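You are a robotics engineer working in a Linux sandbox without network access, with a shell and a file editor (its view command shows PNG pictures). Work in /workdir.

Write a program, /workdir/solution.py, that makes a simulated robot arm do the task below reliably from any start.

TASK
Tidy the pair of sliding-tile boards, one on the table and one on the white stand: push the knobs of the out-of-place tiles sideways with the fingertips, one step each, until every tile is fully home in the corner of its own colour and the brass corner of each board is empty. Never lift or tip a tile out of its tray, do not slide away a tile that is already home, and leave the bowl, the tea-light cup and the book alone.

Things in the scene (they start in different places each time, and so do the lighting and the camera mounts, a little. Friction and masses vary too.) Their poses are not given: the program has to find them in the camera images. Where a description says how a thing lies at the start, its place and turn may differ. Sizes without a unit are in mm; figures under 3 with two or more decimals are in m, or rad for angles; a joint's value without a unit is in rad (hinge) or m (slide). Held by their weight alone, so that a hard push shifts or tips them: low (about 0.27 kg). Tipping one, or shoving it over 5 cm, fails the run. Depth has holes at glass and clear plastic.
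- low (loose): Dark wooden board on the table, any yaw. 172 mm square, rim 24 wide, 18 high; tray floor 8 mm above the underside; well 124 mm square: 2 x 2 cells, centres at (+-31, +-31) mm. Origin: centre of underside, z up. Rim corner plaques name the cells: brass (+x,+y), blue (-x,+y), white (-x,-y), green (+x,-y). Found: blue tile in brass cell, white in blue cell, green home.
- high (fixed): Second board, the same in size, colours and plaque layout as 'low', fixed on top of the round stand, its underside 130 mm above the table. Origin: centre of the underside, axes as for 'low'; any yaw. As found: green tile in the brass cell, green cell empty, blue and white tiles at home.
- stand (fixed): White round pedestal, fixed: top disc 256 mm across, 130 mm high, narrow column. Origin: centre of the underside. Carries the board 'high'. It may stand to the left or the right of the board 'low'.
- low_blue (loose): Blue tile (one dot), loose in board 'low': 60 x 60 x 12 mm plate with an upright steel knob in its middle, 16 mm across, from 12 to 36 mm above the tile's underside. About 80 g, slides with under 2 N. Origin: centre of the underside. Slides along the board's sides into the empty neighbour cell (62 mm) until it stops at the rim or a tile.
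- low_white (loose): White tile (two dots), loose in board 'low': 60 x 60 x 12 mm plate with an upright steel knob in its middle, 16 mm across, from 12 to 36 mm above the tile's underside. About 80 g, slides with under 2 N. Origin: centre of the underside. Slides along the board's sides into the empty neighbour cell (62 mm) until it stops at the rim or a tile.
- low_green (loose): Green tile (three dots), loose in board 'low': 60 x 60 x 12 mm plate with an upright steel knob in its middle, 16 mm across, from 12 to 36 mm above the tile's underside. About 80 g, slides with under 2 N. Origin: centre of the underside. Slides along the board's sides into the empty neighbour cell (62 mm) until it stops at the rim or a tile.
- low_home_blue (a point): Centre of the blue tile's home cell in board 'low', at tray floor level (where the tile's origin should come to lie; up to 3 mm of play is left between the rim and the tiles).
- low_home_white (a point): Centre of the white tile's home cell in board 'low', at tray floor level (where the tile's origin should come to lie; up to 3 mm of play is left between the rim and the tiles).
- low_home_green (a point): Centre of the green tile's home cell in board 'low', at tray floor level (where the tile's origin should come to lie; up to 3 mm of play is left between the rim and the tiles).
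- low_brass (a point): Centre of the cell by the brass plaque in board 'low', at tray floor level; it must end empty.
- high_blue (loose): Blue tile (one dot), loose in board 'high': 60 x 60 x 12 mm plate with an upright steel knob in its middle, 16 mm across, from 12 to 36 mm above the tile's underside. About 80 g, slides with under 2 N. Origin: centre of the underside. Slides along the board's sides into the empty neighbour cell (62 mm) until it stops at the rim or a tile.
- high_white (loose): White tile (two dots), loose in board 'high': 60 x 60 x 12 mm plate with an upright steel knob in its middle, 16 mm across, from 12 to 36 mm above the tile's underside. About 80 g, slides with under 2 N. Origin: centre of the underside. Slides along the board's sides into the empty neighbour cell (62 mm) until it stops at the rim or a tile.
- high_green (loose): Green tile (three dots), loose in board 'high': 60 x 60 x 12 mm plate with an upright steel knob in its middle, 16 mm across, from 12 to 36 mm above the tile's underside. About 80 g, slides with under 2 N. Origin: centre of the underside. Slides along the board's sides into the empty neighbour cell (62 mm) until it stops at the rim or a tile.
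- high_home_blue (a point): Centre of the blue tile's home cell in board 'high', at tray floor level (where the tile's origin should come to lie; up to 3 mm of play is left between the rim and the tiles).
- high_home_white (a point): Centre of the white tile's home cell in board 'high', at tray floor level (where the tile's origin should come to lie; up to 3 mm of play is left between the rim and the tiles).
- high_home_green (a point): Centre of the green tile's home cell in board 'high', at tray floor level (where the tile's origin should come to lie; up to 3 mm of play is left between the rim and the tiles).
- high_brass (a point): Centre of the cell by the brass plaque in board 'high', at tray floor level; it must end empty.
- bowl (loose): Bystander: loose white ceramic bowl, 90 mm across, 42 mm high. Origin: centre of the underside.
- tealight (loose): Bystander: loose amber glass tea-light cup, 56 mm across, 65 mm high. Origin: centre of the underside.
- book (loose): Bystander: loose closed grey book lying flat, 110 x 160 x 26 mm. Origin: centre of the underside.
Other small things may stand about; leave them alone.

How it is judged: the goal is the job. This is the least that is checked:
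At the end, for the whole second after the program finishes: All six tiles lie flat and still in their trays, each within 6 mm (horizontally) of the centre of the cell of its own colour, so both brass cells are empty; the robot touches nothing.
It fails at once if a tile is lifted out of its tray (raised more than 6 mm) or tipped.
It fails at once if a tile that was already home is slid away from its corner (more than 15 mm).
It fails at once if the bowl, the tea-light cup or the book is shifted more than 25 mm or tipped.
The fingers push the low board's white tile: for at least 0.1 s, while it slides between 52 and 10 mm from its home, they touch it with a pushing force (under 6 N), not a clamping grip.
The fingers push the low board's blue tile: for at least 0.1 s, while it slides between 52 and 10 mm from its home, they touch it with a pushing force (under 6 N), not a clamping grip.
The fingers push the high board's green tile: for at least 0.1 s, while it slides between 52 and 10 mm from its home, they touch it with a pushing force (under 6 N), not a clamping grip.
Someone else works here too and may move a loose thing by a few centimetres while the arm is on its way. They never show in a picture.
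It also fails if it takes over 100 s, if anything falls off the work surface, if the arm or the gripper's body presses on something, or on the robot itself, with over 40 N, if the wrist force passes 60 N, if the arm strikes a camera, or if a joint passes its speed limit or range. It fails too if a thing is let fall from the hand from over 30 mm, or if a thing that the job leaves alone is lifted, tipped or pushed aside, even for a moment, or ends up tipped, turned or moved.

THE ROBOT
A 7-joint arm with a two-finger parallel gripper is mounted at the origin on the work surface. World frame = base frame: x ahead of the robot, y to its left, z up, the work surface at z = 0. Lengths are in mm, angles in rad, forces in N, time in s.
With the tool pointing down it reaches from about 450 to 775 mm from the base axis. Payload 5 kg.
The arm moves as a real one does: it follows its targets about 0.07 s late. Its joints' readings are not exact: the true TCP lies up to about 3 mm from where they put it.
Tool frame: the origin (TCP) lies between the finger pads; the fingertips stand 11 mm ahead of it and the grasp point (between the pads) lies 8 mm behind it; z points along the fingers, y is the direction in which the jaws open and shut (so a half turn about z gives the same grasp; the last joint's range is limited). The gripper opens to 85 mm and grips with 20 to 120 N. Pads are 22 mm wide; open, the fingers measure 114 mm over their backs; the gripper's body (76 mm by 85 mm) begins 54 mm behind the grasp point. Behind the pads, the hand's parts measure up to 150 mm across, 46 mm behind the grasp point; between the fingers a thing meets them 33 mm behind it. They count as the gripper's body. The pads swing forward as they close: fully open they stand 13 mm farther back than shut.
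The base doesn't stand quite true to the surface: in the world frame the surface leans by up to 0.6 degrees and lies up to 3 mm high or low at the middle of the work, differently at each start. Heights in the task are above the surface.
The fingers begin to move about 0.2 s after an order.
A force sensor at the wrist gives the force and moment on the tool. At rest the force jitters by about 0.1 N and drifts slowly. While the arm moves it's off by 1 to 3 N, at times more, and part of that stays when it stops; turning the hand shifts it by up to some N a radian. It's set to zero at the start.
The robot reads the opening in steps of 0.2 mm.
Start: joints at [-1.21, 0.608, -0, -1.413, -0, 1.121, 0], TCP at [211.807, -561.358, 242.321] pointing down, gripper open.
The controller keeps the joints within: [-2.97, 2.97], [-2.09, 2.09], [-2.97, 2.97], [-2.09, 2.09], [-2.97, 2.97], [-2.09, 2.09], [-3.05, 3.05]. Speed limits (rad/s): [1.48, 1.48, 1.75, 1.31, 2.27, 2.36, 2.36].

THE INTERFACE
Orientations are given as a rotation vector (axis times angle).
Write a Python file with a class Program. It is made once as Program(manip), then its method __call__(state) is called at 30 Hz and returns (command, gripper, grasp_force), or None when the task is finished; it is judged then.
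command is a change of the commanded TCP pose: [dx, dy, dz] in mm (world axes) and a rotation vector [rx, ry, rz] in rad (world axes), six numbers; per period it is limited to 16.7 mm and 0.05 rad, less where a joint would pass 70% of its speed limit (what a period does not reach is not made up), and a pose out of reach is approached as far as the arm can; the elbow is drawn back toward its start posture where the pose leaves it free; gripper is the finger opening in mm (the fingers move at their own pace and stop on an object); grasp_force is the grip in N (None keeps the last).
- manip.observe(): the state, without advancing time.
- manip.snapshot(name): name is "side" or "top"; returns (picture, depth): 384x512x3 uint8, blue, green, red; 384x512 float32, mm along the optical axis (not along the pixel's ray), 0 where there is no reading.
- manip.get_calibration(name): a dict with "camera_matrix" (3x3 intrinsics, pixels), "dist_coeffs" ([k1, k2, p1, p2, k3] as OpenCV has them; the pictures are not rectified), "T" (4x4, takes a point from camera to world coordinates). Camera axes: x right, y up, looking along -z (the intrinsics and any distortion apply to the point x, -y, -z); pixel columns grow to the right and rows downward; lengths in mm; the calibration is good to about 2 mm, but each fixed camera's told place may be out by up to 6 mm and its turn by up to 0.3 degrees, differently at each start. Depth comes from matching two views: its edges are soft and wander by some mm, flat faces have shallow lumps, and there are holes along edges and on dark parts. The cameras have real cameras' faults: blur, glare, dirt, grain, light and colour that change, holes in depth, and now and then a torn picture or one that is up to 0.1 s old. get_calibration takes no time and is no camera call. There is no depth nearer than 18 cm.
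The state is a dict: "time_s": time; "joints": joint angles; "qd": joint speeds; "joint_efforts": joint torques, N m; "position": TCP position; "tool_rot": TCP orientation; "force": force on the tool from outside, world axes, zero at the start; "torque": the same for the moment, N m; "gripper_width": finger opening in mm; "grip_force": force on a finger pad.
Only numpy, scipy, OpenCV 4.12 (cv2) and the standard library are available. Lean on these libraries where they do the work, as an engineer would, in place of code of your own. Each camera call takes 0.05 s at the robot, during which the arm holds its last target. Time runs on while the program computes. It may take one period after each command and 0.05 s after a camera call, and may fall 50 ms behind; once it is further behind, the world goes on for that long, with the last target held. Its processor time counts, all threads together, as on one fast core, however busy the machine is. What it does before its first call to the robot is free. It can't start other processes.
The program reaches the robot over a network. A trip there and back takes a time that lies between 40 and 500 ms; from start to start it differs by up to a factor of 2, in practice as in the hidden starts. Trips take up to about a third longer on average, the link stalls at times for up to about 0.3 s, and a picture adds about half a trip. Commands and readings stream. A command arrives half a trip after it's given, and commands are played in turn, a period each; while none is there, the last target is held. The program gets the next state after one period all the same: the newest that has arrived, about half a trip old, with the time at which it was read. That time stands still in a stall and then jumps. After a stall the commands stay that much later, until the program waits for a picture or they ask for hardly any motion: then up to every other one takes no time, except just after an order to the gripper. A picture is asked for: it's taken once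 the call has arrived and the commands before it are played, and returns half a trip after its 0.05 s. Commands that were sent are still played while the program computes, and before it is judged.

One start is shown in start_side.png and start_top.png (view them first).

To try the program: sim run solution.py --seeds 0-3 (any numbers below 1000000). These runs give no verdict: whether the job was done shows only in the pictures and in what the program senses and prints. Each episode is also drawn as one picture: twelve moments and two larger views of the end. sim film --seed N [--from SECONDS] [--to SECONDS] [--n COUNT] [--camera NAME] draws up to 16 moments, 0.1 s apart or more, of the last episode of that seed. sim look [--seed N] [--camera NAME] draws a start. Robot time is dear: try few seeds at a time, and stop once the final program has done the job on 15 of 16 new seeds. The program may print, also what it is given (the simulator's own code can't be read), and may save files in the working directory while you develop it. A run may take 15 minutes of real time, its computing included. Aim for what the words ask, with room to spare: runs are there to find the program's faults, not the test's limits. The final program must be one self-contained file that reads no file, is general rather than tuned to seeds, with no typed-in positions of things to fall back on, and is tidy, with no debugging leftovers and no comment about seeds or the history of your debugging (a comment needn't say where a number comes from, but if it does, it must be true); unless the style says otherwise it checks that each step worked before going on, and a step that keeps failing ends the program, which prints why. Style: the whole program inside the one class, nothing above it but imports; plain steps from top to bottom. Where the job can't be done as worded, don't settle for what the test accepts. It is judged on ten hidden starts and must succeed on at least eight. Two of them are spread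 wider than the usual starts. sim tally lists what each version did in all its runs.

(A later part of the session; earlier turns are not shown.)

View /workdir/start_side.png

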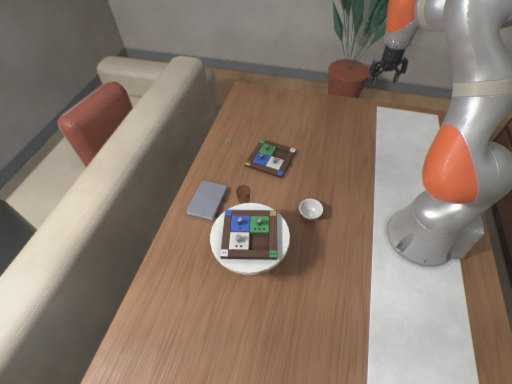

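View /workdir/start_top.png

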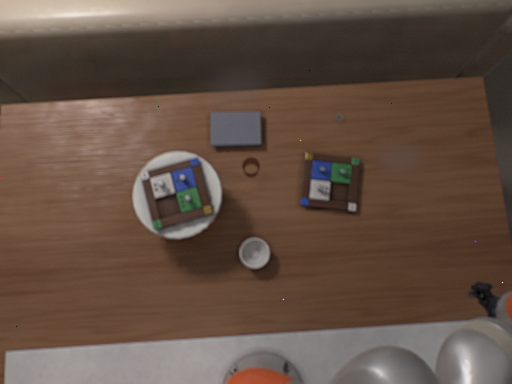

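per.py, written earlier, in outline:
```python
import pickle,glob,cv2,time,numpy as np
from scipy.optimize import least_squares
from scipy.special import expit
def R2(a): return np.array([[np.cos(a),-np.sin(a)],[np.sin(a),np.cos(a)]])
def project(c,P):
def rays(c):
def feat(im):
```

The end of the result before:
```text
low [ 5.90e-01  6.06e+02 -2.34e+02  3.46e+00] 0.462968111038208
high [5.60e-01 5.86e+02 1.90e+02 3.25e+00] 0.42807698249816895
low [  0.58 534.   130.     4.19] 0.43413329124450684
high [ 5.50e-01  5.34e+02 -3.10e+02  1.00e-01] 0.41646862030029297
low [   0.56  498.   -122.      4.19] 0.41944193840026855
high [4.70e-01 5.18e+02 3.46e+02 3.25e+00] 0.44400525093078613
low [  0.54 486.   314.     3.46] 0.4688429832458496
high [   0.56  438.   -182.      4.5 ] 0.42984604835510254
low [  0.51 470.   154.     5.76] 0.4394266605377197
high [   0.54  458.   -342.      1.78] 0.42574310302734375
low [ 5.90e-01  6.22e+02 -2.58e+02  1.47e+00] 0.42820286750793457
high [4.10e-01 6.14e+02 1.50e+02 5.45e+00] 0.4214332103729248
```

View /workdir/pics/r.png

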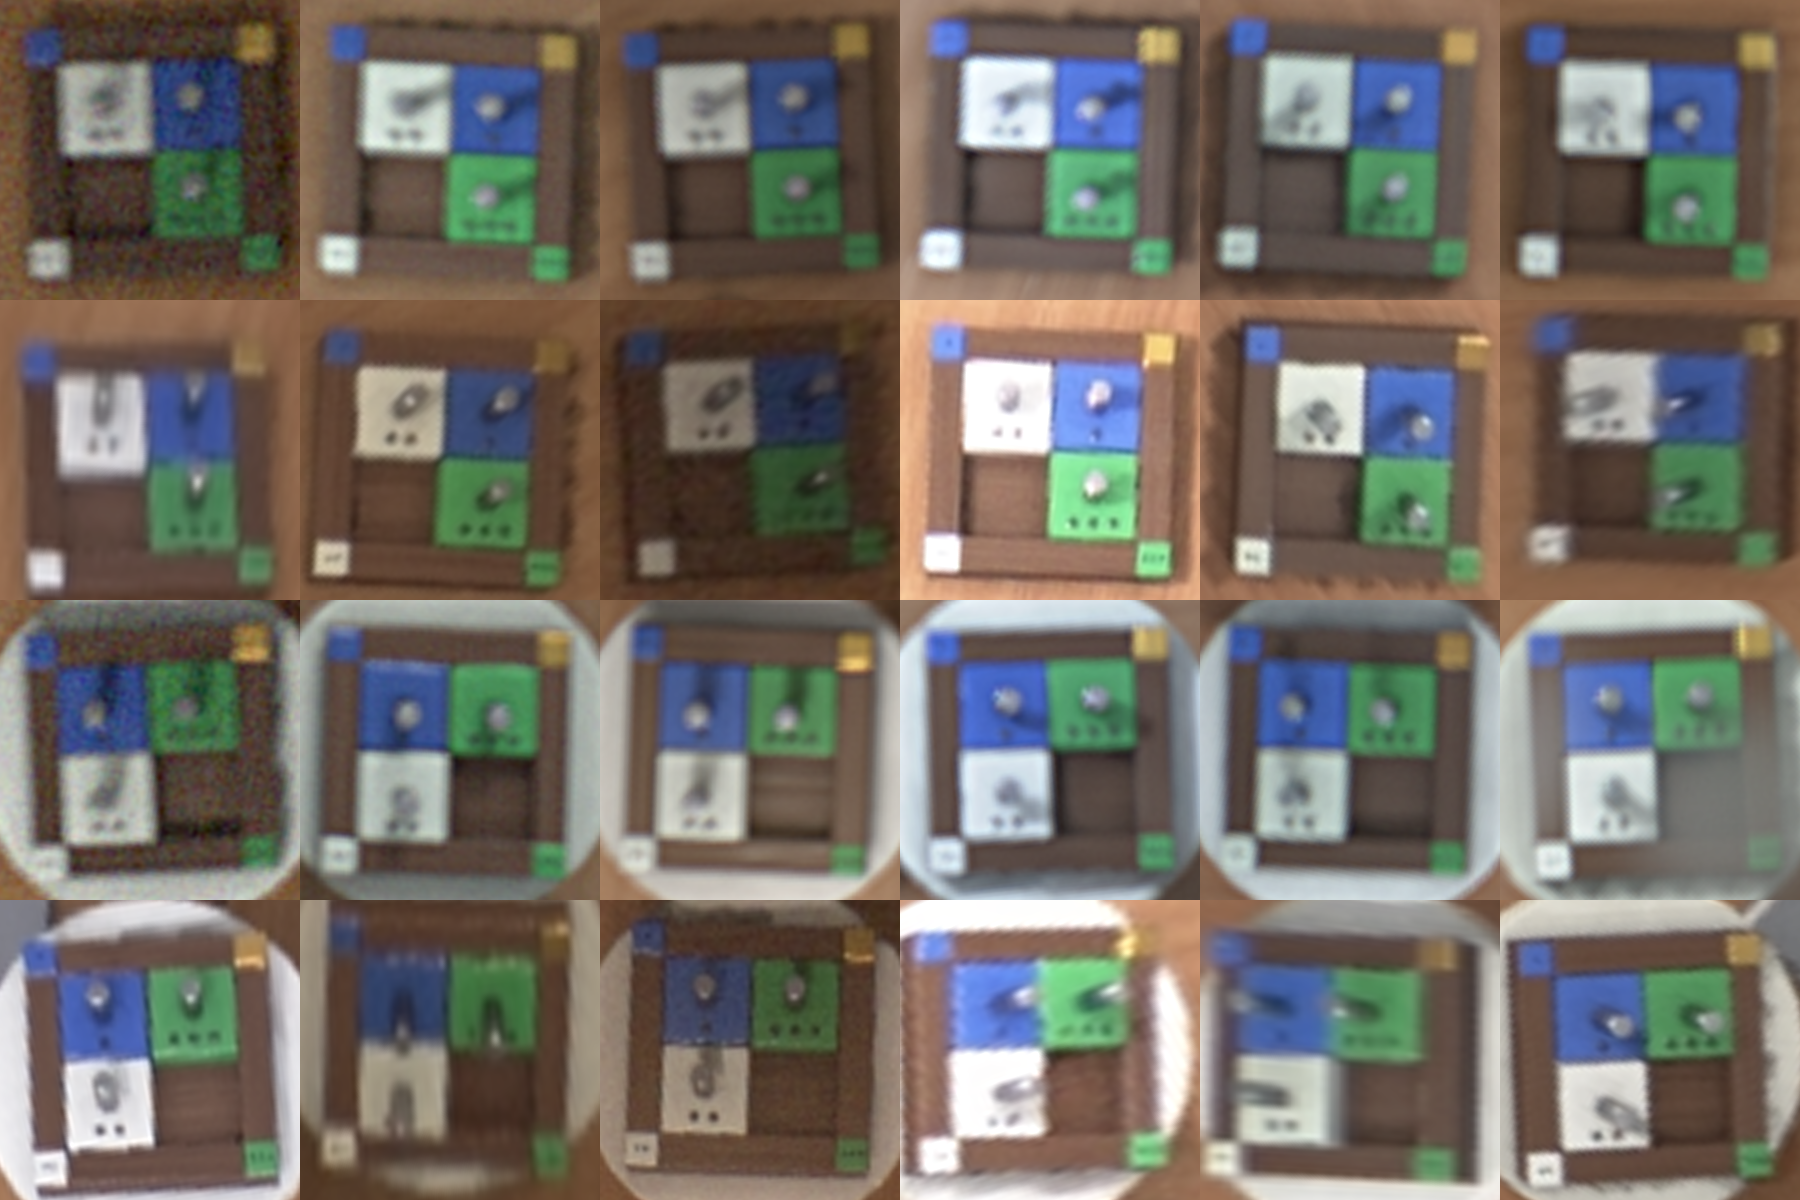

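```bash
cd /workdir; cat > cap2.py <<'E'
import numpy as np, pickle
from scipy.spatial.transform import Rotation as Rot
class Program:
    def __init__(s, m):
        s.m=m; s.st=m.observe(); s.p=np.array(s.st['position']); s.r=Rot.from_rotvec(s.st['tool_rot']); s.g=s.run()
    def __call__(s, st):
        s.st=st; c=next(s.g,None)
        return None if c is None else (c,0,20)
    def move(s,p,r,T):
        n=int(T*30);dp=np.array(p)-s.p;dr=(r*s.r.inv()).as_rotvec()
        for w in np.diff(.5-.5*np.cos(np.linspace(0,np.pi,n+1))): yield np.r_[dp,dr]*w
        s.p=np.array(p,float);s.r=r
        for i in range(20): yield np.zeros(6)
    def run(s):
        out=[]
        def snap():
            d={n:[s.m.snapshot(n) for i in range(1)] for n in('top','side')};d['state']=s.m.observe()
            for n in('top','side'): d[n+'_cal']=s.m.get_calibration(n)
            st=d['state'];print(st['time_s'],(st['position']-s.p).round(2),(Rot.from_rotvec(st['tool_rot'])*s.r.inv()).magnitude().round(4),st['joints'].round(2),st['force'].round(2),st['gripper_width'],st['grip_force'])
            out.append(d)
        snap()
        down=lambda a:Rot.from_euler('z',a)*Rot.from_euler('y',np.pi)
        yield from s.move([560,0,250],down(0),3);snap()
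        yield from s.move([560,0,250],down(1.57),2);snap()
        yield from s.move([600,0,250],Rot.from_euler('x',.9)*down(0),3);snap()
        yield from s.move([600,0,250],Rot.from_euler('x',.9)*down(1.57),2);snap()
        yield from s.move([720,0,250],Rot.from_euler('y',-1.1)*down(0),3);snap()
        pickle.dump(out,open(f"/workdir/data/h{int(out[0]['top_cal']['T'][0][3]*1000)}.pkl",'wb'))
E
sim run cap2.py --seeds 3
cat > v2.py <<'E'
from per import *
from scipy.spatial.transform import Rotation as Rot
o=pickle.load(open(glob.glob('data/h*.pkl')[0],'rb'));cols=[]
for d in o[1:]:
    col=[];st=d['state'];R=Rot.from_rotvec(st['tool_rot'])
    for n in('top','side'):
        tip=st['position']+R.apply([0,0,11]);u,v=project(d[n+'_cal'],tip[None])[0]
        M=np.array([[6,0,180-6*u],[0,6,180-6*v]]);im=cv2.warpAffine(d[n][0][0],M,(360,360),flags=cv2.INTER_CUBIC)
        cv2.circle(im,(180,180),2,(0,0,255),-1);col+=[cv2.resize(d[n][0][0],(360,270)),im]
    cols.append(np.vstack(col))
cv2.imwrite('pics/h.png',np.hstack(cols))
E
python3 v2.py
```

View /workdir/pics/h.png

```text
seed 3: stopped at 0.72 s: the program stopped with an error, or used up its computing time (0.72 s)
  peaks (forces smoothed over 0.04 s; joint_speed as a share of its limit): {'wrist_N': 0.02, 'joint_speed': 0.0}
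  printed:
    Traceback (most recent call last):
      File "/workdir/cap2.py", line 7, in __call__
        s.st=st; c=next(s.g,None)
                   ~~~~^^^^^^^^^^
      File "/workdir/cap2.py", line 21, in run
        snap()
        ~~~~^^
      File "/workdir/cap2.py", line 19, in snap
        st=d['state'];print(st['time_s'],(st['position']-s.p).round(2),(Rot.from_rotvec(st['tool_rot'])*s.r.inv()).magnitude().round(4),st['joints'].round(2),st['force'].round(2),st['gripper_width'],st['grip_force'])
                                                                       ^^^^^^^^^^^^^^^^^^^^^^^^^^^^^^^^^^^^^^^^^^^^^^^^^^^^^^^^^^^^^
    AttributeError: 'float' object has no attribute 'round'
1 run
Traceback (most recent call last):
  File "/workdir/v2.py", line 3, in <module>
    o=pickle.load(open(glob.glob('data/h*.pkl')[0],'rb'));cols=[]
                       ~~~~~~~~~~~~~~~~~~~~~~~~^^^
IndexError: list index out of range
```

```text
The path /workdir/pics/h.png does not exist. Please provide a valid path.
```

```bash
cd /workdir; sed -i "s/.magnitude().round(4)/.magnitude()/; s/from_euler('y',np.pi)/from_euler('x',np.pi)/" cap2.py; sim run cap2.py --seeds 3 && python3 v2.py
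```

View /workdir/pics/h.png

```text
seed 3: ran (22.1 s)
  peaks (forces smoothed over 0.04 s; joint_speed as a share of its limit): {'wrist_N': 0.88, 'joint_speed': 0.7}
  printed:
    0.6167 [ 0. -0.  0.] 8.352034080929062e-06 [-1.21  0.61  0.   -1.41 -0.    1.12  0.  ] [-0.   -0.06  0.09] 85.44 0.0
    5.0167 [-0. -0.  0.] 1.3495657542071993e-05 [-0.16  0.52  0.22 -1.54 -0.12  1.09  0.09] [-0.43 -0.07 -0.12] 0.0 0.0
    8.4917 [-0.   -0.01  0.  ] 1.2685262238159437e-05 [-0.19  0.53  0.27 -1.54 -0.15  1.09 -1.46] [-0.32 -0.28 -0.43] 0.0 0.0
    12.8833 [-0.  0.  0.] 1.7839131337790476e-05 [-0.52  0.83  0.27 -1.33  0.66  1.38 -0.57] [-0.24 -0.08 -0.41] 0.0 0.0
    16.2917 [-0.  0.  0.] 9.115182936971876e-06 [-0.68  0.88  0.54 -1.33  0.47  1.31 -2.02] [-0.25 -0.26 -0.11] 0.0 0.0
    20.7 [-14.56   2.11  -0.74] 0.2021760024264356 [-0.12  0.58  0.03 -1.96  2.61  0.51 -2.84] [-0.23 -0.05 -0.03] 0.0 0.0
seed 3 drawn, picture: /workdir/pics/film_8_3.png
1 run
```

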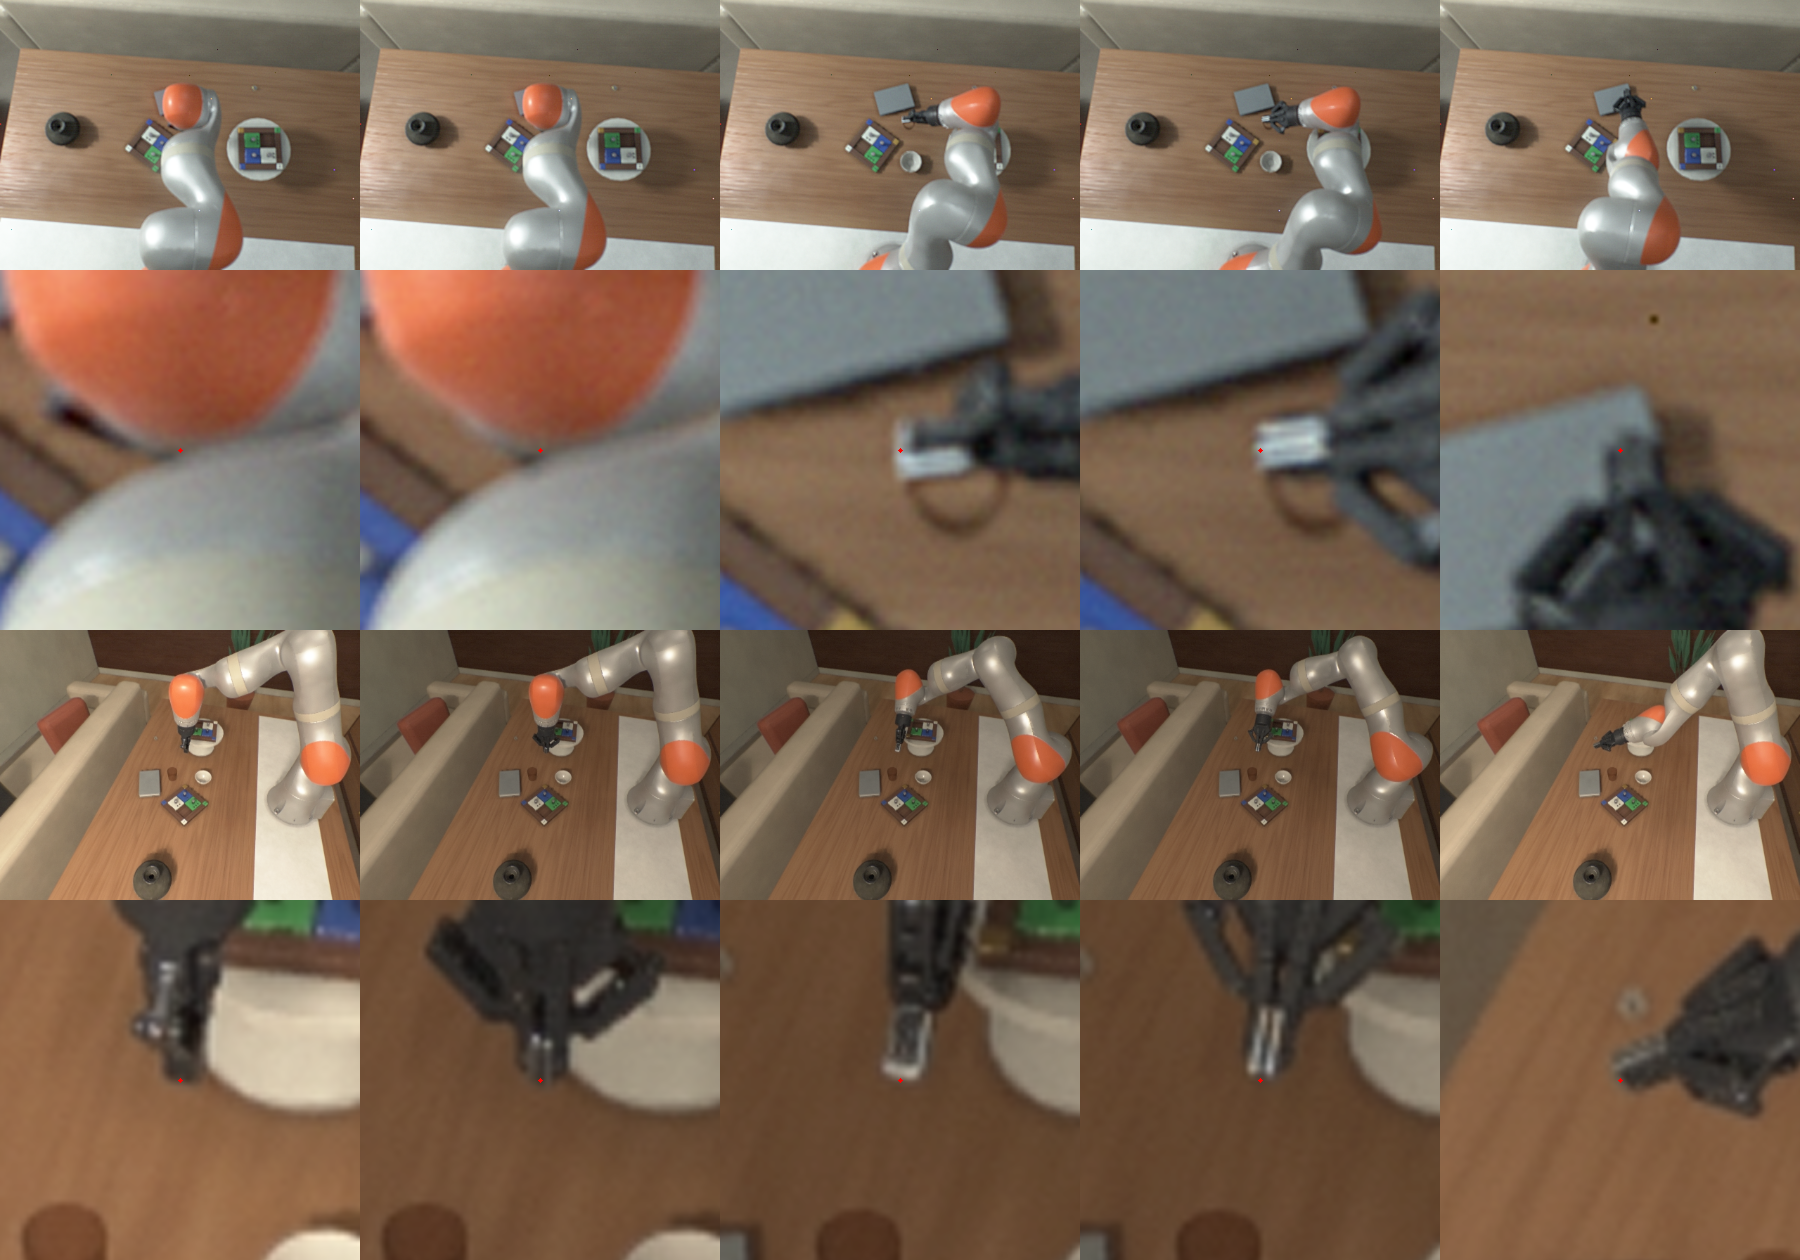

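```bash
cd /workdir; cat > solution.py <<'E'
from itertools import product
from types import SimpleNamespace

import cv2
import numpy as np
from scipy.optimize import least_squares
from scipy.ndimage import map_coordinates
from scipy.spatial.transform import Rotation
from scipy.special import ndtr


class Program:
    """Tidies two sliding-tile boards by pushing the knobs with the shut fingertips.

    Lengths are in mm, angles in rad. A board's pose is (x, y, yaw). A hand pose is
    (x, y, z, yaw, lean), taken at the fingertips. Steps that move the arm are generators
    that yield one command per period.
    """

    CAMERAS = ("top", "side")
    CORNERS = {"brass": (1, 1), "blue": (-1, 1), "white": (-1, -1), "green": (1, -1)}
    COLOURS = {"wood": (50, 60, 85), "brass": (70, 150, 190), "blue": (170, 80, 50),
               "white": (210, 210, 210), "green": (70, 140, 50)}
    UNDERSIDES = {"low": 0.0, "high": 130.0}
    FOUND_IN = {"low": {"blue": "brass", "white": "blue", "green": "green"},
                "high": {"blue": "blue", "white": "white", "green": "brass"}}
    PUSH_ORDER = {"low": ("white", "blue"), "high": ("green",)}

    CELL = 31.0          # cell centres from the board's centre, along each axis
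    FACE = 19.5          # tile tops and plaques above the board's underside
    TOUCH = 19.0         # fingertips' centre to knob's centre when they touch
    PUSH_HEIGHT = 28.0   # fingertip heights above the board's underside
    HOVER_HEIGHT = 65.0
    WATCH_HEIGHT = 105.0
    TRAVEL_Z = 235.0     # clears the knobs of the high board
    SHOW_LEAN = 0.8      # lets the top camera see the fingers past the wrist
    HOME_WITHIN = 3.0
    TRIES = 3
    RATE = 30.0

    def __init__(self, manip):
        self.manip = manip
        self.cameras = {name: self.load_camera(name) for name in self.CAMERAS}
        self.state = manip.observe()
        self.adopt_measured_pose()
        across = self.rotation.apply([1, 0, 0])
        self.hand = np.r_[self.fingertips(), np.arctan2(across[1], across[0]), 0.0]
        self.steps = self.run()

    def __call__(self, state):
        self.state = state
        try:
            return next(self.steps), 0.0, 20.0
        except StopIteration:
            print("Done: all six tiles are home.")
        except RuntimeError as reason:
            print(f"Stopped: {reason}.")
        return None

    # ---- The job ----

    def run(self):
        views = [self.take_view(name, shots=3) for name in self.CAMERAS]
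        boards = [self.find_board(name, views) for name in self.UNDERSIDES]
        sightings = yield from self.show_fingertips(views)
        self.correct_cameras(boards, sightings)
        for board in sorted(boards, key=lambda board: -board.pose[1]):
            yield from self.move(np.r_[self.watch_pose(board)[:2], self.TRAVEL_Z,
                                       self.push_pose(board, self.PUSH_ORDER[board.name][0], 0, 0)[3:]])
            for colour in self.PUSH_ORDER[board.name]:
                yield from self.bring_home(board, colour)
            yield from self.move(np.r_[self.hand[:2], self.TRAVEL_Z, self.hand[3:]])
            for colour in board.tiles:
                if self.off_home(board, colour) > self.HOME_WITHIN + 2:
                    raise RuntimeError(f"the {board.name} board's {colour} tile is no longer home")

    def show_fingertips(self, views):
        """Shows the fingers to the cameras; returns (camera, place, pixel) for each sighting."""
        sightings = []
        for bearing in (-0.45, -0.05, 0.35):
            yield from self.move(self.show_pose(views, bearing))
            for name in self.CAMERAS:
                pixel = self.find_fingertips(self.take_view(name))
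                if pixel is not None:
                    sightings.append((name, self.fingertips(), pixel))
        for name in self.CAMERAS:
            if all(camera != name for camera, _, _ in sightings):
                raise RuntimeError(f"the {name} camera cannot make out the fingertips")
        return sightings

    def bring_home(self, board, colour):
        """Pushes one tile, and again if the cameras do not then see it home."""
        for attempt in range(self.TRIES):
            yield from self.hover_behind_knob(board, colour)
            if (yield from self.lower_fingers(board)):
                yield from self.push(board, colour, overrun=5.0 + 3 * attempt)
            yield from self.glide(np.r_[self.hand[:2], board.z + self.WATCH_HEIGHT, self.hand[3:]])
            yield from self.move(self.watch_pose(board))
            self.look(board, self.CAMERAS, pushed=colour)
            error = self.off_home(board, colour)
            print(f"{board.name} {colour}: {error:.1f} mm from home at {self.state['time_s']:.0f} s")
            if error < self.HOME_WITHIN:
                return
        raise RuntimeError(f"the {board.name} board's {colour} tile does not go home")

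    def hover_behind_knob(self, board, colour):
        """Hovers behind the knob, following the board if someone has moved it."""
        for _ in range(self.TRIES + 2):
            yield from self.move(self.hover_pose(board, colour))
            self.look(board, ["side"])
            if np.linalg.norm((self.hover_pose(board, colour) - self.hand)[:2]) < 2.5:
                return
        raise RuntimeError(f"the {board.name} board does not stay in one place")

    def lower_fingers(self, board):
        """Lowers the fingers to the knob's level; returns whether the way down was free."""
        goal = np.r_[self.hand[:2], board.z + self.PUSH_HEIGHT, self.hand[3:]]
        rest = self.state["force"]
        if (yield from self.feel(goal, speed=35.0, limit=6.0)):
            return False
        yield from self.settle()
        return self.state["force"][2] - rest[2] < 6.0

    def push(self, board, colour, overrun):
        """Eases the tile off, slides it, creeps until it is felt to stop, and backs away."""
        start = self.travel_left(board, colour)
        for left, speed, limit in ((start + 4, 25.0, 7.0), (max(start - 6, 6), 9.0, 7.0),
                                   (6, 28.0, 7.0), (-overrun, 3.0, 2.0)):
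            goal = self.push_pose(board, colour, left, self.PUSH_HEIGHT)
            if (goal - self.hand)[:2] @ self.push_direction(board, colour) > 0:
                if (yield from self.feel(goal, speed, limit)):
                    break
        yield from self.glide(self.hand - np.r_[7 * self.push_direction(board, colour), 0, 0, 0])
        board.tiles[colour] = self.cell(colour)

    # ---- Where things are, and where the hand goes ----

    @staticmethod
    def turn(angle):
        return np.array([[np.cos(angle), -np.sin(angle)], [np.sin(angle), np.cos(angle)]])

    def cell(self, corner):
        return self.CELL * np.array(self.CORNERS[corner])

    def track(self, board, colour):
        """The way a tile has to slide, in the board's axes."""
        return np.sign(self.cell(colour) - self.cell(self.FOUND_IN[board.name][colour]))

    def push_direction(self, board, colour):
        return self.turn(board.pose[2]) @ self.track(board, colour)

    def travel_left(self, board, colour):
        return (self.cell(colour) - board.tiles[colour]) @ self.track(board, colour)

    def off_home(self, board, colour):
        return np.linalg.norm(self.cell(colour) - board.tiles[colour])

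    def push_pose(self, board, colour, left, height):
        """The hand pose that touches the knob when the tile has `left` mm to go."""
        local = self.cell(colour) - (left + self.TOUCH) * self.track(board, colour)
        x, y = board.pose[:2] + self.turn(board.pose[2]) @ local
        dx, dy = self.push_direction(board, colour)
        yaws = np.arctan2(dy, dx) + np.pi * np.arange(-2, 3)
        yaws = yaws[abs(yaws - np.arctan2(y, x)) < 2.3]
        return np.array([x, y, board.z + height, yaws[np.argmin(abs(yaws - self.hand[3]))], 0.0])

    def hover_pose(self, board, colour):
        return self.push_pose(board, colour, self.travel_left(board, colour) + 11, self.HOVER_HEIGHT)

    def watch_pose(self, board):
        """A hand pose beyond the board, out of the side camera's way."""
        away = board.pose[:2] - self.cameras["side"].place[:2]
        place = board.pose[:2] + 100 * away / np.linalg.norm(away)
        return np.r_[place, board.z + self.WATCH_HEIGHT, self.hand[3], 0.0]

    def show_pose(self, views, bearing):
        """The leaning hand pose near a bearing that has the barest wood behind it in both views."""
        poses = np.array([[r * np.cos(a), r * np.sin(a), self.TRAVEL_Z, a + np.pi / 2, self.SHOW_LEAN]
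                          for a in bearing + np.linspace(-0.16, 0.16, 9) for r in range(440, 701, 20)])
        clutter = np.zeros(len(poses))
        for view in views:
            tones = self.tones(cv2.GaussianBlur(view.picture, (0, 0), 1.5))
            patches = np.array([cv2.getRectSubPix(tones, (27, 27), tuple(pixel))
                                for pixel in self.project(view.camera, poses[:, :3])])
            clutter += ((patches - np.median(patches, axis=(0, 1, 2))) ** 2).mean(axis=(1, 2, 3))
        return poses[np.argmin(clutter)]

    # ---- Moving ----

    def fingertips(self):
        return self.state["position"] + Rotation.from_rotvec(self.state["tool_rot"]).apply([0, 0, 11])

    def adopt_measured_pose(self):
        self.position = np.array(self.state["position"])
        self.rotation = Rotation.from_rotvec(self.state["tool_rot"])

    def command(self, hand):
        """The command that leads to a hand pose. Near the limits of reach the hand slants a little."""
        radius = np.hypot(hand[0], hand[1])
        outward = np.array([hand[0], hand[1], 0.0]) / radius
        slant = (np.clip(radius, 450, 760) - radius) / 300
        rotation = (Rotation.from_rotvec(hand[4] * outward + slant * np.cross([0, 0, 1], outward))
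                    * Rotation.from_euler("xz", [np.pi, hand[3]]))
        position = hand[:3] - rotation.apply([0, 0, 11])
        change = np.r_[position - self.position, (rotation * self.rotation.inv()).as_rotvec()]
        self.hand, self.position, self.rotation = hand, position, rotation
        return change

    def glide(self, goal):
        """Sends the hand smoothly to a pose, on an arc about the base."""
        start, end = (np.r_[np.hypot(p[0], p[1]), np.arctan2(p[1], p[0]), p[2:]] for p in (self.hand, goal))
        change = end - start
        wrist_change = change[3] - change[1]
        seconds = np.linalg.norm(np.r_[change[:3], wrist_change, change[4]] / [160, 0.6, 220, 1.0, 0.7])
        for phase in np.linspace(0, np.pi, int((seconds + 0.25) * self.RATE))[1:]:
            radius, bearing, *rest = start + change * (1 - np.cos(phase)) / 2
            yield self.command(np.r_[radius * np.cos(bearing), radius * np.sin(bearing), rest])

    def settle(self):
        """Waits for the arm to catch up with its commands; returns whether it did."""
        deadline = self.state["time_s"] + 1.5
        while self.state["time_s"] < deadline:
            yield np.zeros(6)
            twist = (Rotation.from_rotvec(self.state["tool_rot"]) * self.rotation.inv()).magnitude()
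            if np.linalg.norm(self.state["position"] - self.position) < 0.5 and twist < 0.005:
                return True
        return False

    def move(self, goal):
        """Moves through free space and checks that the hand got there."""
        for _ in range(self.TRIES):
            yield from self.glide(goal)
            if (yield from self.settle()):
                return
            self.adopt_measured_pose()
            shortfall = self.command(goal)
            periods = int(10 + np.linalg.norm(shortfall[:3]) / 3 + np.linalg.norm(shortfall[3:]) / 0.015)
            yield from [shortfall / periods] * periods
        raise RuntimeError(f"the arm cannot reach {np.round(goal[:3])}")

    def feel(self, goal, speed, limit):
        """Moves straight on until the resisting force has risen by `limit`; returns whether it has."""
        start, rest = self.hand, self.state["force"]
        length = np.linalg.norm((goal - start)[:3])
        for hand in np.linspace(start, goal, int(length / speed * self.RATE) + 2)[1:]:
            yield self.command(hand)
            if (rest - self.state["force"]) @ (goal - start)[:3] / length > limit:
                return True
        return False

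    # ---- Cameras ----

    def load_camera(self, name):
        """A camera in OpenCV's axes, with each pixel's ray at unit depth."""
        told = self.manip.get_calibration(name)
        matrix, distortion, frame = (np.array(told[key], float) for key in ("camera_matrix", "dist_coeffs", "T"))
        pixels = np.dstack(np.meshgrid(np.arange(512.0), np.arange(384.0)))
        flat = cv2.undistortPoints(pixels.reshape(-1, 1, 2), matrix, distortion).reshape(pixels.shape)
        return SimpleNamespace(name=name, matrix=matrix, distortion=distortion, place=frame[:3, 3],
                               axes=frame[:3, :3] * [1, -1, -1], rays=np.dstack([flat, np.ones((384, 512))]))

    @staticmethod
    def project(camera, points):
        seen = (points.reshape(-1, 3) - camera.place) @ camera.axes
        pixels, _ = cv2.projectPoints(seen, np.zeros(3), np.zeros(3), camera.matrix, camera.distortion)
        return pixels.reshape(points.shape[:-1] + (2,))

    def take_view(self, name, shots=1):
        """A picture with each pixel's world ray and height (NaN where there is no depth)."""
        pictures, depths = zip(*(self.manip.snapshot(name) for _ in range(shots)))
        self.state = self.manip.observe()
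        camera = self.cameras[name]
        picture, depth = (np.sort(stack, axis=0)[shots // 2] for stack in (pictures, depths))
        rays = camera.rays @ camera.axes.T
        height = np.where(depth > 0, camera.place[2] + depth * rays[..., 2], np.nan)
        return SimpleNamespace(camera=camera, picture=picture, rays=rays, height=height)

    @staticmethod
    def tones(colours):
        """Blueness, greenness and lightness; a change of light mostly just shifts them."""
        mix = np.array([[1, -0.75, 1 / 6], [0, 1.5, 1 / 6], [-1, -0.75, 1 / 6]], np.float32)
        return np.log(np.float32(colours) + 15) @ mix

    def find_fingertips(self, view):
        """The pixel of the shut fingers' tip, from matching their outline; None if the match is poor."""
        def pixels_of(points):
            return self.project(view.camera, self.fingertips() + self.rotation.apply(points))

        solid = [*product((-11, 11), (-7.5, 7.5), (0, -38)), *product((-7, 7), (-9, 9), (-2,)),
                 *product((-7, 7), (-14.5, 14.5), (-38,))]
        outline = cv2.convexHull(np.float32(pixels_of(solid)))
        tip, root = pixels_of([[0, 0, 0], [0, 0, -24]])
        grid = tip + np.array(list(product(range(-16, 17), repeat=2)))
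        inside = np.array([cv2.pointPolygonTest(outline, tuple(pixel), True) for pixel in grid])
        near = (inside > -4.5) & ((grid - root) @ (tip - root) > 0)
        grid, cover = grid[near], ndtr(inside[near] / 0.9)
        channels = cv2.split(cv2.GaussianBlur(np.float64(view.picture), (0, 0), 0.6))

        def misfit(shift):
            colours = [map_coordinates(channel, (grid + shift).T[::-1], order=1) for channel in channels]
            terms = np.column_stack(colours + [np.ones(len(grid))])
            return terms @ np.linalg.lstsq(terms, cover, rcond=None)[0] - cover

        rough = min(product(np.arange(-8.0, 9), repeat=2), key=lambda shift: misfit(shift).var())
        fit = least_squares(misfit, np.add(rough, 0.1), max_nfev=20)
        return tip + fit.x if fit.fun.var() < 0.3 * cover.var() else None

    def correct_cameras(self, boards, sightings):
        """Adjusts the cameras' poses and the boards' places to agree with each other and with the arm."""
        def adjusted(values):
            cameras = {}
            for name, change in zip(self.CAMERAS, values[:12].reshape(2, 6)):
                cameras[name] = camera = SimpleNamespace(**vars(self.cameras[name]))
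                camera.place = camera.place + 3.5 * change[:3]
                camera.axes = Rotation.from_rotvec(0.003 * change[3:]).as_matrix() @ camera.axes
            return cameras, told + values[12:].reshape(2, 3)

        def misfit(values):
            cameras, centres = adjusted(values)
            fingers = [(self.project(cameras[name], place) - pixel) / 0.5 for name, place, pixel in sightings]
            faces = [(self.project(cameras[name], centre) - pixel) / 0.25
                     for board, centre in zip(boards, centres) for name, pixel in board.pixels.items()]
            return np.concatenate([*fingers, *faces, values[:12], (centres - told)[:, 2] / 3])

        told = np.array([[*board.pose[:2], board.z + self.FACE] for board in boards])
        fit = least_squares(misfit, np.zeros(18), loss="soft_l1", f_scale=2.0, max_nfev=30)
        self.cameras, centres = adjusted(fit.x)
        for board, centre in zip(boards, centres):
            board.pose[:2], board.z = centre[:2], centre[2] - self.FACE

    # ---- Seeing the boards ----

    def find_board(self, name, views):
        """Searches the arm's whole reach for a board, and notes its centre's pixel in each view."""
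        tiles = {colour: self.cell(corner) for colour, corner in self.FOUND_IN[name].items()}
        board = SimpleNamespace(name=name, z=self.UNDERSIDES[name], tiles=tiles, pose=None, pixels={})
        for view in views:
            if board.pose is None:
                rough = self.search(board, view, (580, 0, 0), (380, 680, np.pi))
            else:
                rough = self.search(board, view, board.pose, (160, 160, 0.1))
            pose, _, likeness = self.fit_board(board, [view], rough)
            if likeness > 0.6:
                board.pixels[view.camera.name] = self.project(view.camera, np.r_[pose[:2], board.z + self.FACE])
                board.pose = pose if board.pose is None else board.pose
        if board.pose is None:
            raise RuntimeError(f"neither camera finds the {name} board")
        return board

    def look(self, board, cameras, pushed=None):
        """Updates a board's pose and its tiles from new pictures."""
        for _ in range(self.TRIES):
            views = [self.take_view(name) for name in cameras]
            rough = self.search(board, views[-1], board.pose, (200, 200, 0.6))
            pose, tiles, likeness = self.fit_board(board, views, rough, pushed)
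            if likeness > 0.6:
                board.pose, board.tiles = pose, tiles
                return
        raise RuntimeError(f"the {board.name} board is lost from view")

    def clear_pixels(self, board, view):
        """The pixels in which neither the hand nor anything else tall can be hiding the board."""
        hidden = cv2.medianBlur(np.uint8(view.height > board.z + 75), 3)
        hidden = cv2.dilate(hidden, np.ones((7, 7), np.uint8))
        for part in (product((-14, 14), (-17, 17), (3, -45)), product((-24, 24), (-66, 66), (-45, -140))):
            corners = self.project(view.camera, self.fingertips() + self.rotation.apply(list(part)))
            cv2.fillConvexPoly(hidden, cv2.convexHull(np.int32(corners.round())), 1)
        return hidden == 0

    def search(self, board, view, middle, span):
        """The rough pose at which the board's colour pattern best matches an area seen from above."""
        xs, ys = (middle[axis] + np.arange(-span[axis], span[axis] + 1, 4.0) for axis in (0, 1))
        plane = np.stack(np.meshgrid(xs, ys, board.z + self.FACE), axis=-1)[:, :, 0]
        pixels = np.float32(self.project(view.camera, plane))
        tones = self.tones(cv2.remap(cv2.GaussianBlur(view.picture, (0, 0), 0.7), pixels, None, cv2.INTER_LINEAR))
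        usable = self.clear_pixels(board, view) & ~(view.height < board.z - 50)
        usable = cv2.remap(np.uint8(usable), pixels, None, cv2.INTER_NEAREST) > 0
        tones[~usable] = tones.mean(axis=(0, 1))
        grid = np.dstack(np.meshgrid(*[np.arange(-120.0, 121, 4)] * 2)).reshape(-1, 2)
        matches = []
        for yaw in middle[2] + np.linspace(-span[2], span[2], 2 * int(span[2] / 0.14) + 3):
            points = grid @ self.turn(yaw)
            on_board = abs(points).max(axis=1) < 86
            pattern = self.tones(self.paint(points, board.tiles))
            pattern = (pattern - pattern[on_board].mean(axis=0)) * on_board[:, None]
            scores = cv2.matchTemplate(tones, pattern.reshape(61, 61, 3), cv2.TM_CCORR)
            _, score, _, (column, row) = cv2.minMaxLoc(scores)
            matches.append((score, xs[column + 30], ys[row + 30], yaw))
        return np.array(max(matches)[1:])

    def paint(self, points, tiles):
        """The nominal colours at points on a board's face."""
        colours = np.tile(self.COLOURS["wood"], (len(points), 1))
        squares = [(name, 74 * np.array(corner), 12) for name, corner in self.CORNERS.items()]
        for name, (x, y), half in squares + [(name, centre, 30) for name, centre in tiles.items()]:
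            colours[(abs(points[:, 0] - x) < half) & (abs(points[:, 1] - y) < half)] = self.COLOURS[name]
        return colours

    def sample_face(self, board, view, pose):
        """The clear pixels on a board: world places, colours, blur, and the rays' run per mm of height."""
        run = view.rays[..., :2] / view.rays[..., 2:]
        places = view.camera.place[:2] + run * (board.z + self.FACE - view.camera.place[2])
        local = (places - pose[:2]) @ self.turn(pose[2])
        on_board = (abs(local[..., 0]) < 88) & (abs(local[..., 1]) < 88)
        rows, columns = np.nonzero(on_board & self.clear_pixels(board, view))
        if len(rows) <= 0.25 * on_board.sum():
            return None
        here = local[rows, columns]
        pixel_size = np.median(np.hypot(here - local[rows - 1, columns], here - local[rows, columns - 1]), axis=0)
        return SimpleNamespace(places=places[rows, columns], colours=np.float64(view.picture[rows, columns]),
                               blur=0.75 * pixel_size, run=run[rows, columns].mean(axis=0) @ self.turn(pose[2]))

    def likeness(self, faces, pose, tiles):
        """The correlation between what is seen and a board's nominal colours."""
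        scores = []
        for face in faces:
            nominal = self.paint((face.places - pose[:2]) @ self.turn(pose[2]), tiles)
            pair = [(tones - tones.mean(axis=0)).ravel() for tones in (self.tones(face.colours), self.tones(nominal))]
            scores.append(np.corrcoef(pair)[0, 1])
        return np.average(scores, weights=[len(face.places) for face in faces])

    def face_misfit(self, face, pose, centres):
        """What is left of the seen colours once each blurred part of the board takes its best colour."""
        def square(centre, half, below=0.0):
            cover = ndtr((half - abs(points - below * face.run - centre)) / face.blur)
            return cover[:, 0] * cover[:, 1]

        points = (face.places - pose[:2]) @ self.turn(pose[2])
        well = square(0, 62, below=1.5)
        parts = [square(74 * np.array(corner), 11.5) for corner in self.CORNERS.values()]
        tops = [square(centre, 30) for centre in centres]
        floor = np.clip(well - sum(tops), 0, 1)
        for centre, top in zip(centres, tops):
            rise = np.clip((centre - points) @ face.run / (face.run @ face.run), 0, 24)
            knob = ndtr((8 - np.hypot(*(points + np.outer(rise, face.run) - centre).T)) / face.blur.mean())
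            flank = floor * np.maximum(square(centre, 30, below=5), square(centre, 30, below=11))
            parts += [top * (1 - knob), knob, flank, square(centre - [0, 19], np.array([14, 4]))]
        outside = ndtr((np.c_[points, -points] - 86) / np.tile(face.blur, 2))
        terms = np.column_stack([np.ones(len(points)), points / 86, floor, outside, *parts])
        colours = np.linalg.solve(terms.T @ terms + 0.01 * np.eye(terms.shape[1]), terms.T @ face.colours)
        return (terms @ colours - face.colours).ravel()

    def fit_board(self, board, views, pose, pushed=None):
        """Refines a rough pose; returns the pose, the tiles' centres on the board, and the likeness."""
        faces = [face for view in views if (face := self.sample_face(board, view, pose))]
        tiles = board.tiles
        if not faces:
            return pose, tiles, 0.0
        if pushed:
            layouts = [{**tiles, pushed: self.cell(pushed) - left * self.track(board, pushed)}
                       for left in range(0, 63, 2)]
            tiles = max(layouts, key=lambda layout: self.likeness(faces, pose, layout))
        expected = np.clip(list(tiles.values()), -self.CELL, self.CELL)

        def adjusted(values):
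            return pose + values[:3] * [1, 1, 0.01], expected + values[3:].reshape(3, 2)

        def misfit(values):
            errors = np.concatenate([self.face_misfit(face, *adjusted(values)) / face.colours.std() for face in faces])
            return np.r_[np.arcsinh(4 * errors), 1.5 * values[3:]]

        pose, centres = adjusted(least_squares(misfit, np.zeros(9), x_scale=5.0, ftol=1e-3, max_nfev=12).x)
        tiles = dict(zip(tiles, centres))
        return pose, tiles, self.likeness(faces, pose, tiles)
E
cat > off.py <<'E'
import os;os.environ['OPENBLAS_NUM_THREADS']='1'
import pickle,glob,time,numpy as np
from solution import Program
np.set_printoptions(precision=2,suppress=True,linewidth=200)
class M:
    def __init__(s,d): s.d=d;s.i=0
    def observe(s): return s.d['state']
    def get_calibration(s,n): return s.d[n+'_cal']
    def snapshot(s,n): s.i+=1;return s.d[n][s.i%len(s.d[n])]
for f in sorted(glob.glob('data/c*.pkl')):
    p=Program(M(pickle.load(open(f,'rb'))));o=p.fit_board
    def fb(b,v,*a):
        t=time.time();r=o(b,v,*a);print(b.name,v[0].camera.name,r[0]*[1,1,57.3],np.ravel([r[1][k]-b.tiles[k] for k in b.tiles]),'%.2f %.2fs'%(r[2],time.time()-t));return r
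    p.fit_board=fb;t=time.time()
    vs=[p.take_view(n,3) for n in p.CAMERAS]
    for n in('low','high'): p.find_board(n,vs)
    print(time.time()-t,[p.show_pose(vs,b)[:2] for b in(-.45,-.05,.35)])
for d in pickle.load(open(glob.glob('data/h*.pkl')[0],'rb'))[1:]:
    p=Program(M(d))
    for n in p.CAMERAS:
        v=p.take_view(n);x=p.find_fingertips(v);print(n,None if x is None else x-p.project(v.camera,p.fingertips()))
E
python3 off.py
```

```text
low top [ 604.85 -234.29 -160.79] [-0.47  1.14 -1.62 -0.15  0.    0.36] 0.87 0.46s
low side [ 605.16 -224.84 -160.38] [-0.26 -0.77 -0.36  1.16 -0.23  0.83] 0.88 0.11s
high top [ 584.88  190.64 -171.4 ] [-3.19 -1.28 -2.24 -1.48 -1.55 -1.41] 0.86 0.37s
high side [ 584.91  195.74 -171.31] [-0.78  0.04 -0.38  1.42 -0.38 -1.4 ] 0.89 0.33s
2.200450897216797 [array([ 377.04, -263.52]), array([449.89, -95.89]), array([480.95, 197.7 ])]
low top [ 532.85  131.9  -122.49] [-0.25  0.67 -0.42 -0.17 -1.11  0.4 ] 0.92 0.33s
low side [ 532.35  137.92 -122.7 ] [ 1.08  0.76  1.04  0.55 -1.03  1.47] 0.90 0.28s
high top [ 531.36 -311.01    4.71] [-0.04 -1.38  1.43 -1.75  1.59 -0.45] 0.89 0.41s
high side [ 531.57 -305.02    4.52] [-1.22 -0.79 -0.19 -3.03 -0.13 -1.36] 0.88 0.17s
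1.9935832023620605 [array([ 540.97, -378.09]), array([ 684.62, -145.92]), array([624.1 , 317.02])]
low top [ 497.5  -122.34 -117.34] [-0.31  1.07 -1.33  0.22 -1.47  0.29] 0.91 0.35s
low side [ 498.28 -126.18 -116.72] [ 1.27  0.41  0.57  0.47 -0.07 -0.07] 0.88 0.09s
high top [518.36 346.28 183.78] [-2.88 -2.19 -2.28 -2.06 -2.37 -2.79] 0.87 0.38s
high side [517.92 344.1  184.04] [-0.5  -0.23 -0.26  0.69 -0.85  0.96] 0.89 0.27s
1.9038071632385254 [array([ 476.46, -254.14]), array([ 606.38, -129.25]), array([609.49, 195.24])]
low top [ 487.1   312.17 -163.93] [ 0.93  0.76 -0.44 -1.13 -1.35 -0.19] 0.90 0.38s
low side [ 485.61  314.36 -163.56] [ 0.19  1.24 -0.25  1.33 -1.23  0.74] 0.90 0.34s
high top [ 437.72 -181.97 -100.95] [-0.98  1.1  -1.12  0.86 -1.81  1.81] 0.88 0.69s
high side [ 440.74 -174.11 -100.47] [ 0.67  0.32  2.14  0.84 -1.16 -0.02] 0.87 0.18s
2.630131721496582 [array([ 534.94, -313.43]), array([618.48,  43.36]), array([601.2 , 219.45])]
low top [470.48 156.23 -32.66] [ 0.71  0.3  -0.43  0.5   0.41  1.14] 0.90 0.37s
low side [475.89 147.74 -32.4 ] [ 1.52  0.06  0.71  0.11 -0.1   1.06] 0.90 0.26s
high top [ 457.42 -343.5   100.35] [-2.21 -1.17 -1.63 -2.01 -2.08 -3.23] 0.88 0.57s
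high side [ 465.34 -352.92  100.21] [-3.2   1.4  -2.42  0.36 -0.21  0.2 ] 0.85 0.20s
2.4143495559692383 [array([ 421.63, -125.82]), array([ 611.06, -104.89]), array([593.47, 331.96])]
low top [ 623.27 -259.68   82.12] [-0.25 -0.39 -1.38 -1.16  0.79 -1.2 ] 0.90 0.49s
low side [ 616.13 -252.54   82.46] [-0.29  0.39 -2.74 -0.45 -1.49  0.28] 0.88 0.16s
high top [615.22 147.02 -45.99] [-0.5   1.91 -0.8   0.9  -0.75  1.37] 0.85 0.42s
high side [606.95 149.45 -45.23] [-0.34 -0.23  0.69 -0.73  0.13 -0.72] 0.90 0.35s
2.404191732406616 [array([ 377.04, -263.52]), array([ 689.91, -118.43]), array([443.96, 182.49])]
top None
side [ 0.53 -1.19]
top [-9.76 -4.39]
side [ 1.14 -1.53]
top [1.36 0.17]
side [ 0.57 -0.54]
top [ 1.93 -0.2 ]
side [ 0.34 -0.77]
top [ 2.15 -0.03]
side [ 0.26 -1.24]
```

```bash
cd /workdir; cat > tune.py <<'E'
import os;os.environ['OPENBLAS_NUM_THREADS']='1'
import pickle,glob,time,numpy as np,itertools,cv2
from multiprocessing import Pool
cv2.setNumThreads(1)
np.set_printoptions(precision=2,suppress=True,linewidth=200)
class M:
    def __init__(s,d): s.d=d;s.i=0
    def observe(s): return s.d['state']
    def get_calibration(s,n): return s.d[n+'_cal']
    def snapshot(s,n): s.i+=1;return s.d[n][s.i%len(s.d[n])]
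src=open('solution.py').read()
def go(a):
    g,bl,fl=a
    s=src.replace('colours=np.float64(view.picture[rows, columns])',f'colours=(view.picture[rows, columns]/255)**{g}').replace('0.75 * pixel_size',f'{bl}*pixel_size').replace('[top * (1 - knob), knob, flank,',f'[(top+{fl}*flank) * (1 - knob), knob,')
    ns={};exec(s,ns);R={'top':[],'side':[]};E=[];Y=[];T=[]
    for f in sorted(glob.glob('data/c*.pkl')):
        p=ns['Program'](M(pickle.load(open(f,'rb'))));o=p.fit_board
        def fb(b,v,*a):
            t=time.time();r=o(b,v,*a);T.append(time.time()-t);R[v[0].camera.name].append(np.ravel([r[1][k]-b.tiles[k] for k in b.tiles]))
            fc=p.sample_face(b,v[0],r[0]);E.append(p.face_misfit(fc,r[0],list(r[1].values())).std()/fc.colours.std());Y.append(r[0][2]);return r
        p.fit_board=fb
        vs=[p.take_view(n,1) for n in p.CAMERAS]
        for n in('low','high'): p.find_board(n,vs)
    t,s=np.array(R['top']),np.array(R['side'])
    return a,np.array([t.std(),abs(t).max(),s.std(),abs(s).max(),(t-s).std(),np.mean(E)*10,np.degrees(np.std(np.diff(Y)[::2])),np.mean(T)])
with Pool(4) as P:
    for r in P.map(go,list(itertools.product((1,1.5,2.2),(.6,.9),(.3,.6)))): print(*r)
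E
python3 tune.py
```

```text
(1, 0.6, 0.3) [1.34 3.3  0.97 2.42 1.44 2.77 0.34 0.29]
(1, 0.6, 0.6) [1.47 3.35 1.17 4.13 1.66 2.73 0.34 0.34]
(1, 0.9, 0.3) [1.24 3.08 0.91 2.17 1.31 2.76 0.31 0.3 ]
(1, 0.9, 0.6) [1.36 3.11 1.08 4.14 1.5  2.73 0.32 0.3 ]
(1.5, 0.6, 0.3) [1.2  3.05 0.91 2.5  1.27 2.67 0.33 0.28]
(1.5, 0.6, 0.6) [1.32 3.17 1.05 3.92 1.46 2.65 0.33 0.34]
(1.5, 0.9, 0.3) [1.09 2.78 0.85 2.35 1.13 2.7  0.29 0.25]
(1.5, 0.9, 0.6) [1.2  2.79 0.98 4.05 1.29 2.7  0.29 0.23]
(2.2, 0.6, 0.3) [1.01 2.69 0.84 2.59 1.08 2.71 0.33 0.27]
(2.2, 0.6, 0.6) [1.16 3.69 0.97 3.68 1.21 2.73 0.3  0.26]
(2.2, 0.9, 0.3) [0.92 2.34 0.76 2.3  0.95 2.79 0.22 0.2 ]
(2.2, 0.9, 0.6) [1.07 3.52 0.92 3.7  1.13 2.82 0.24 0.21]
```

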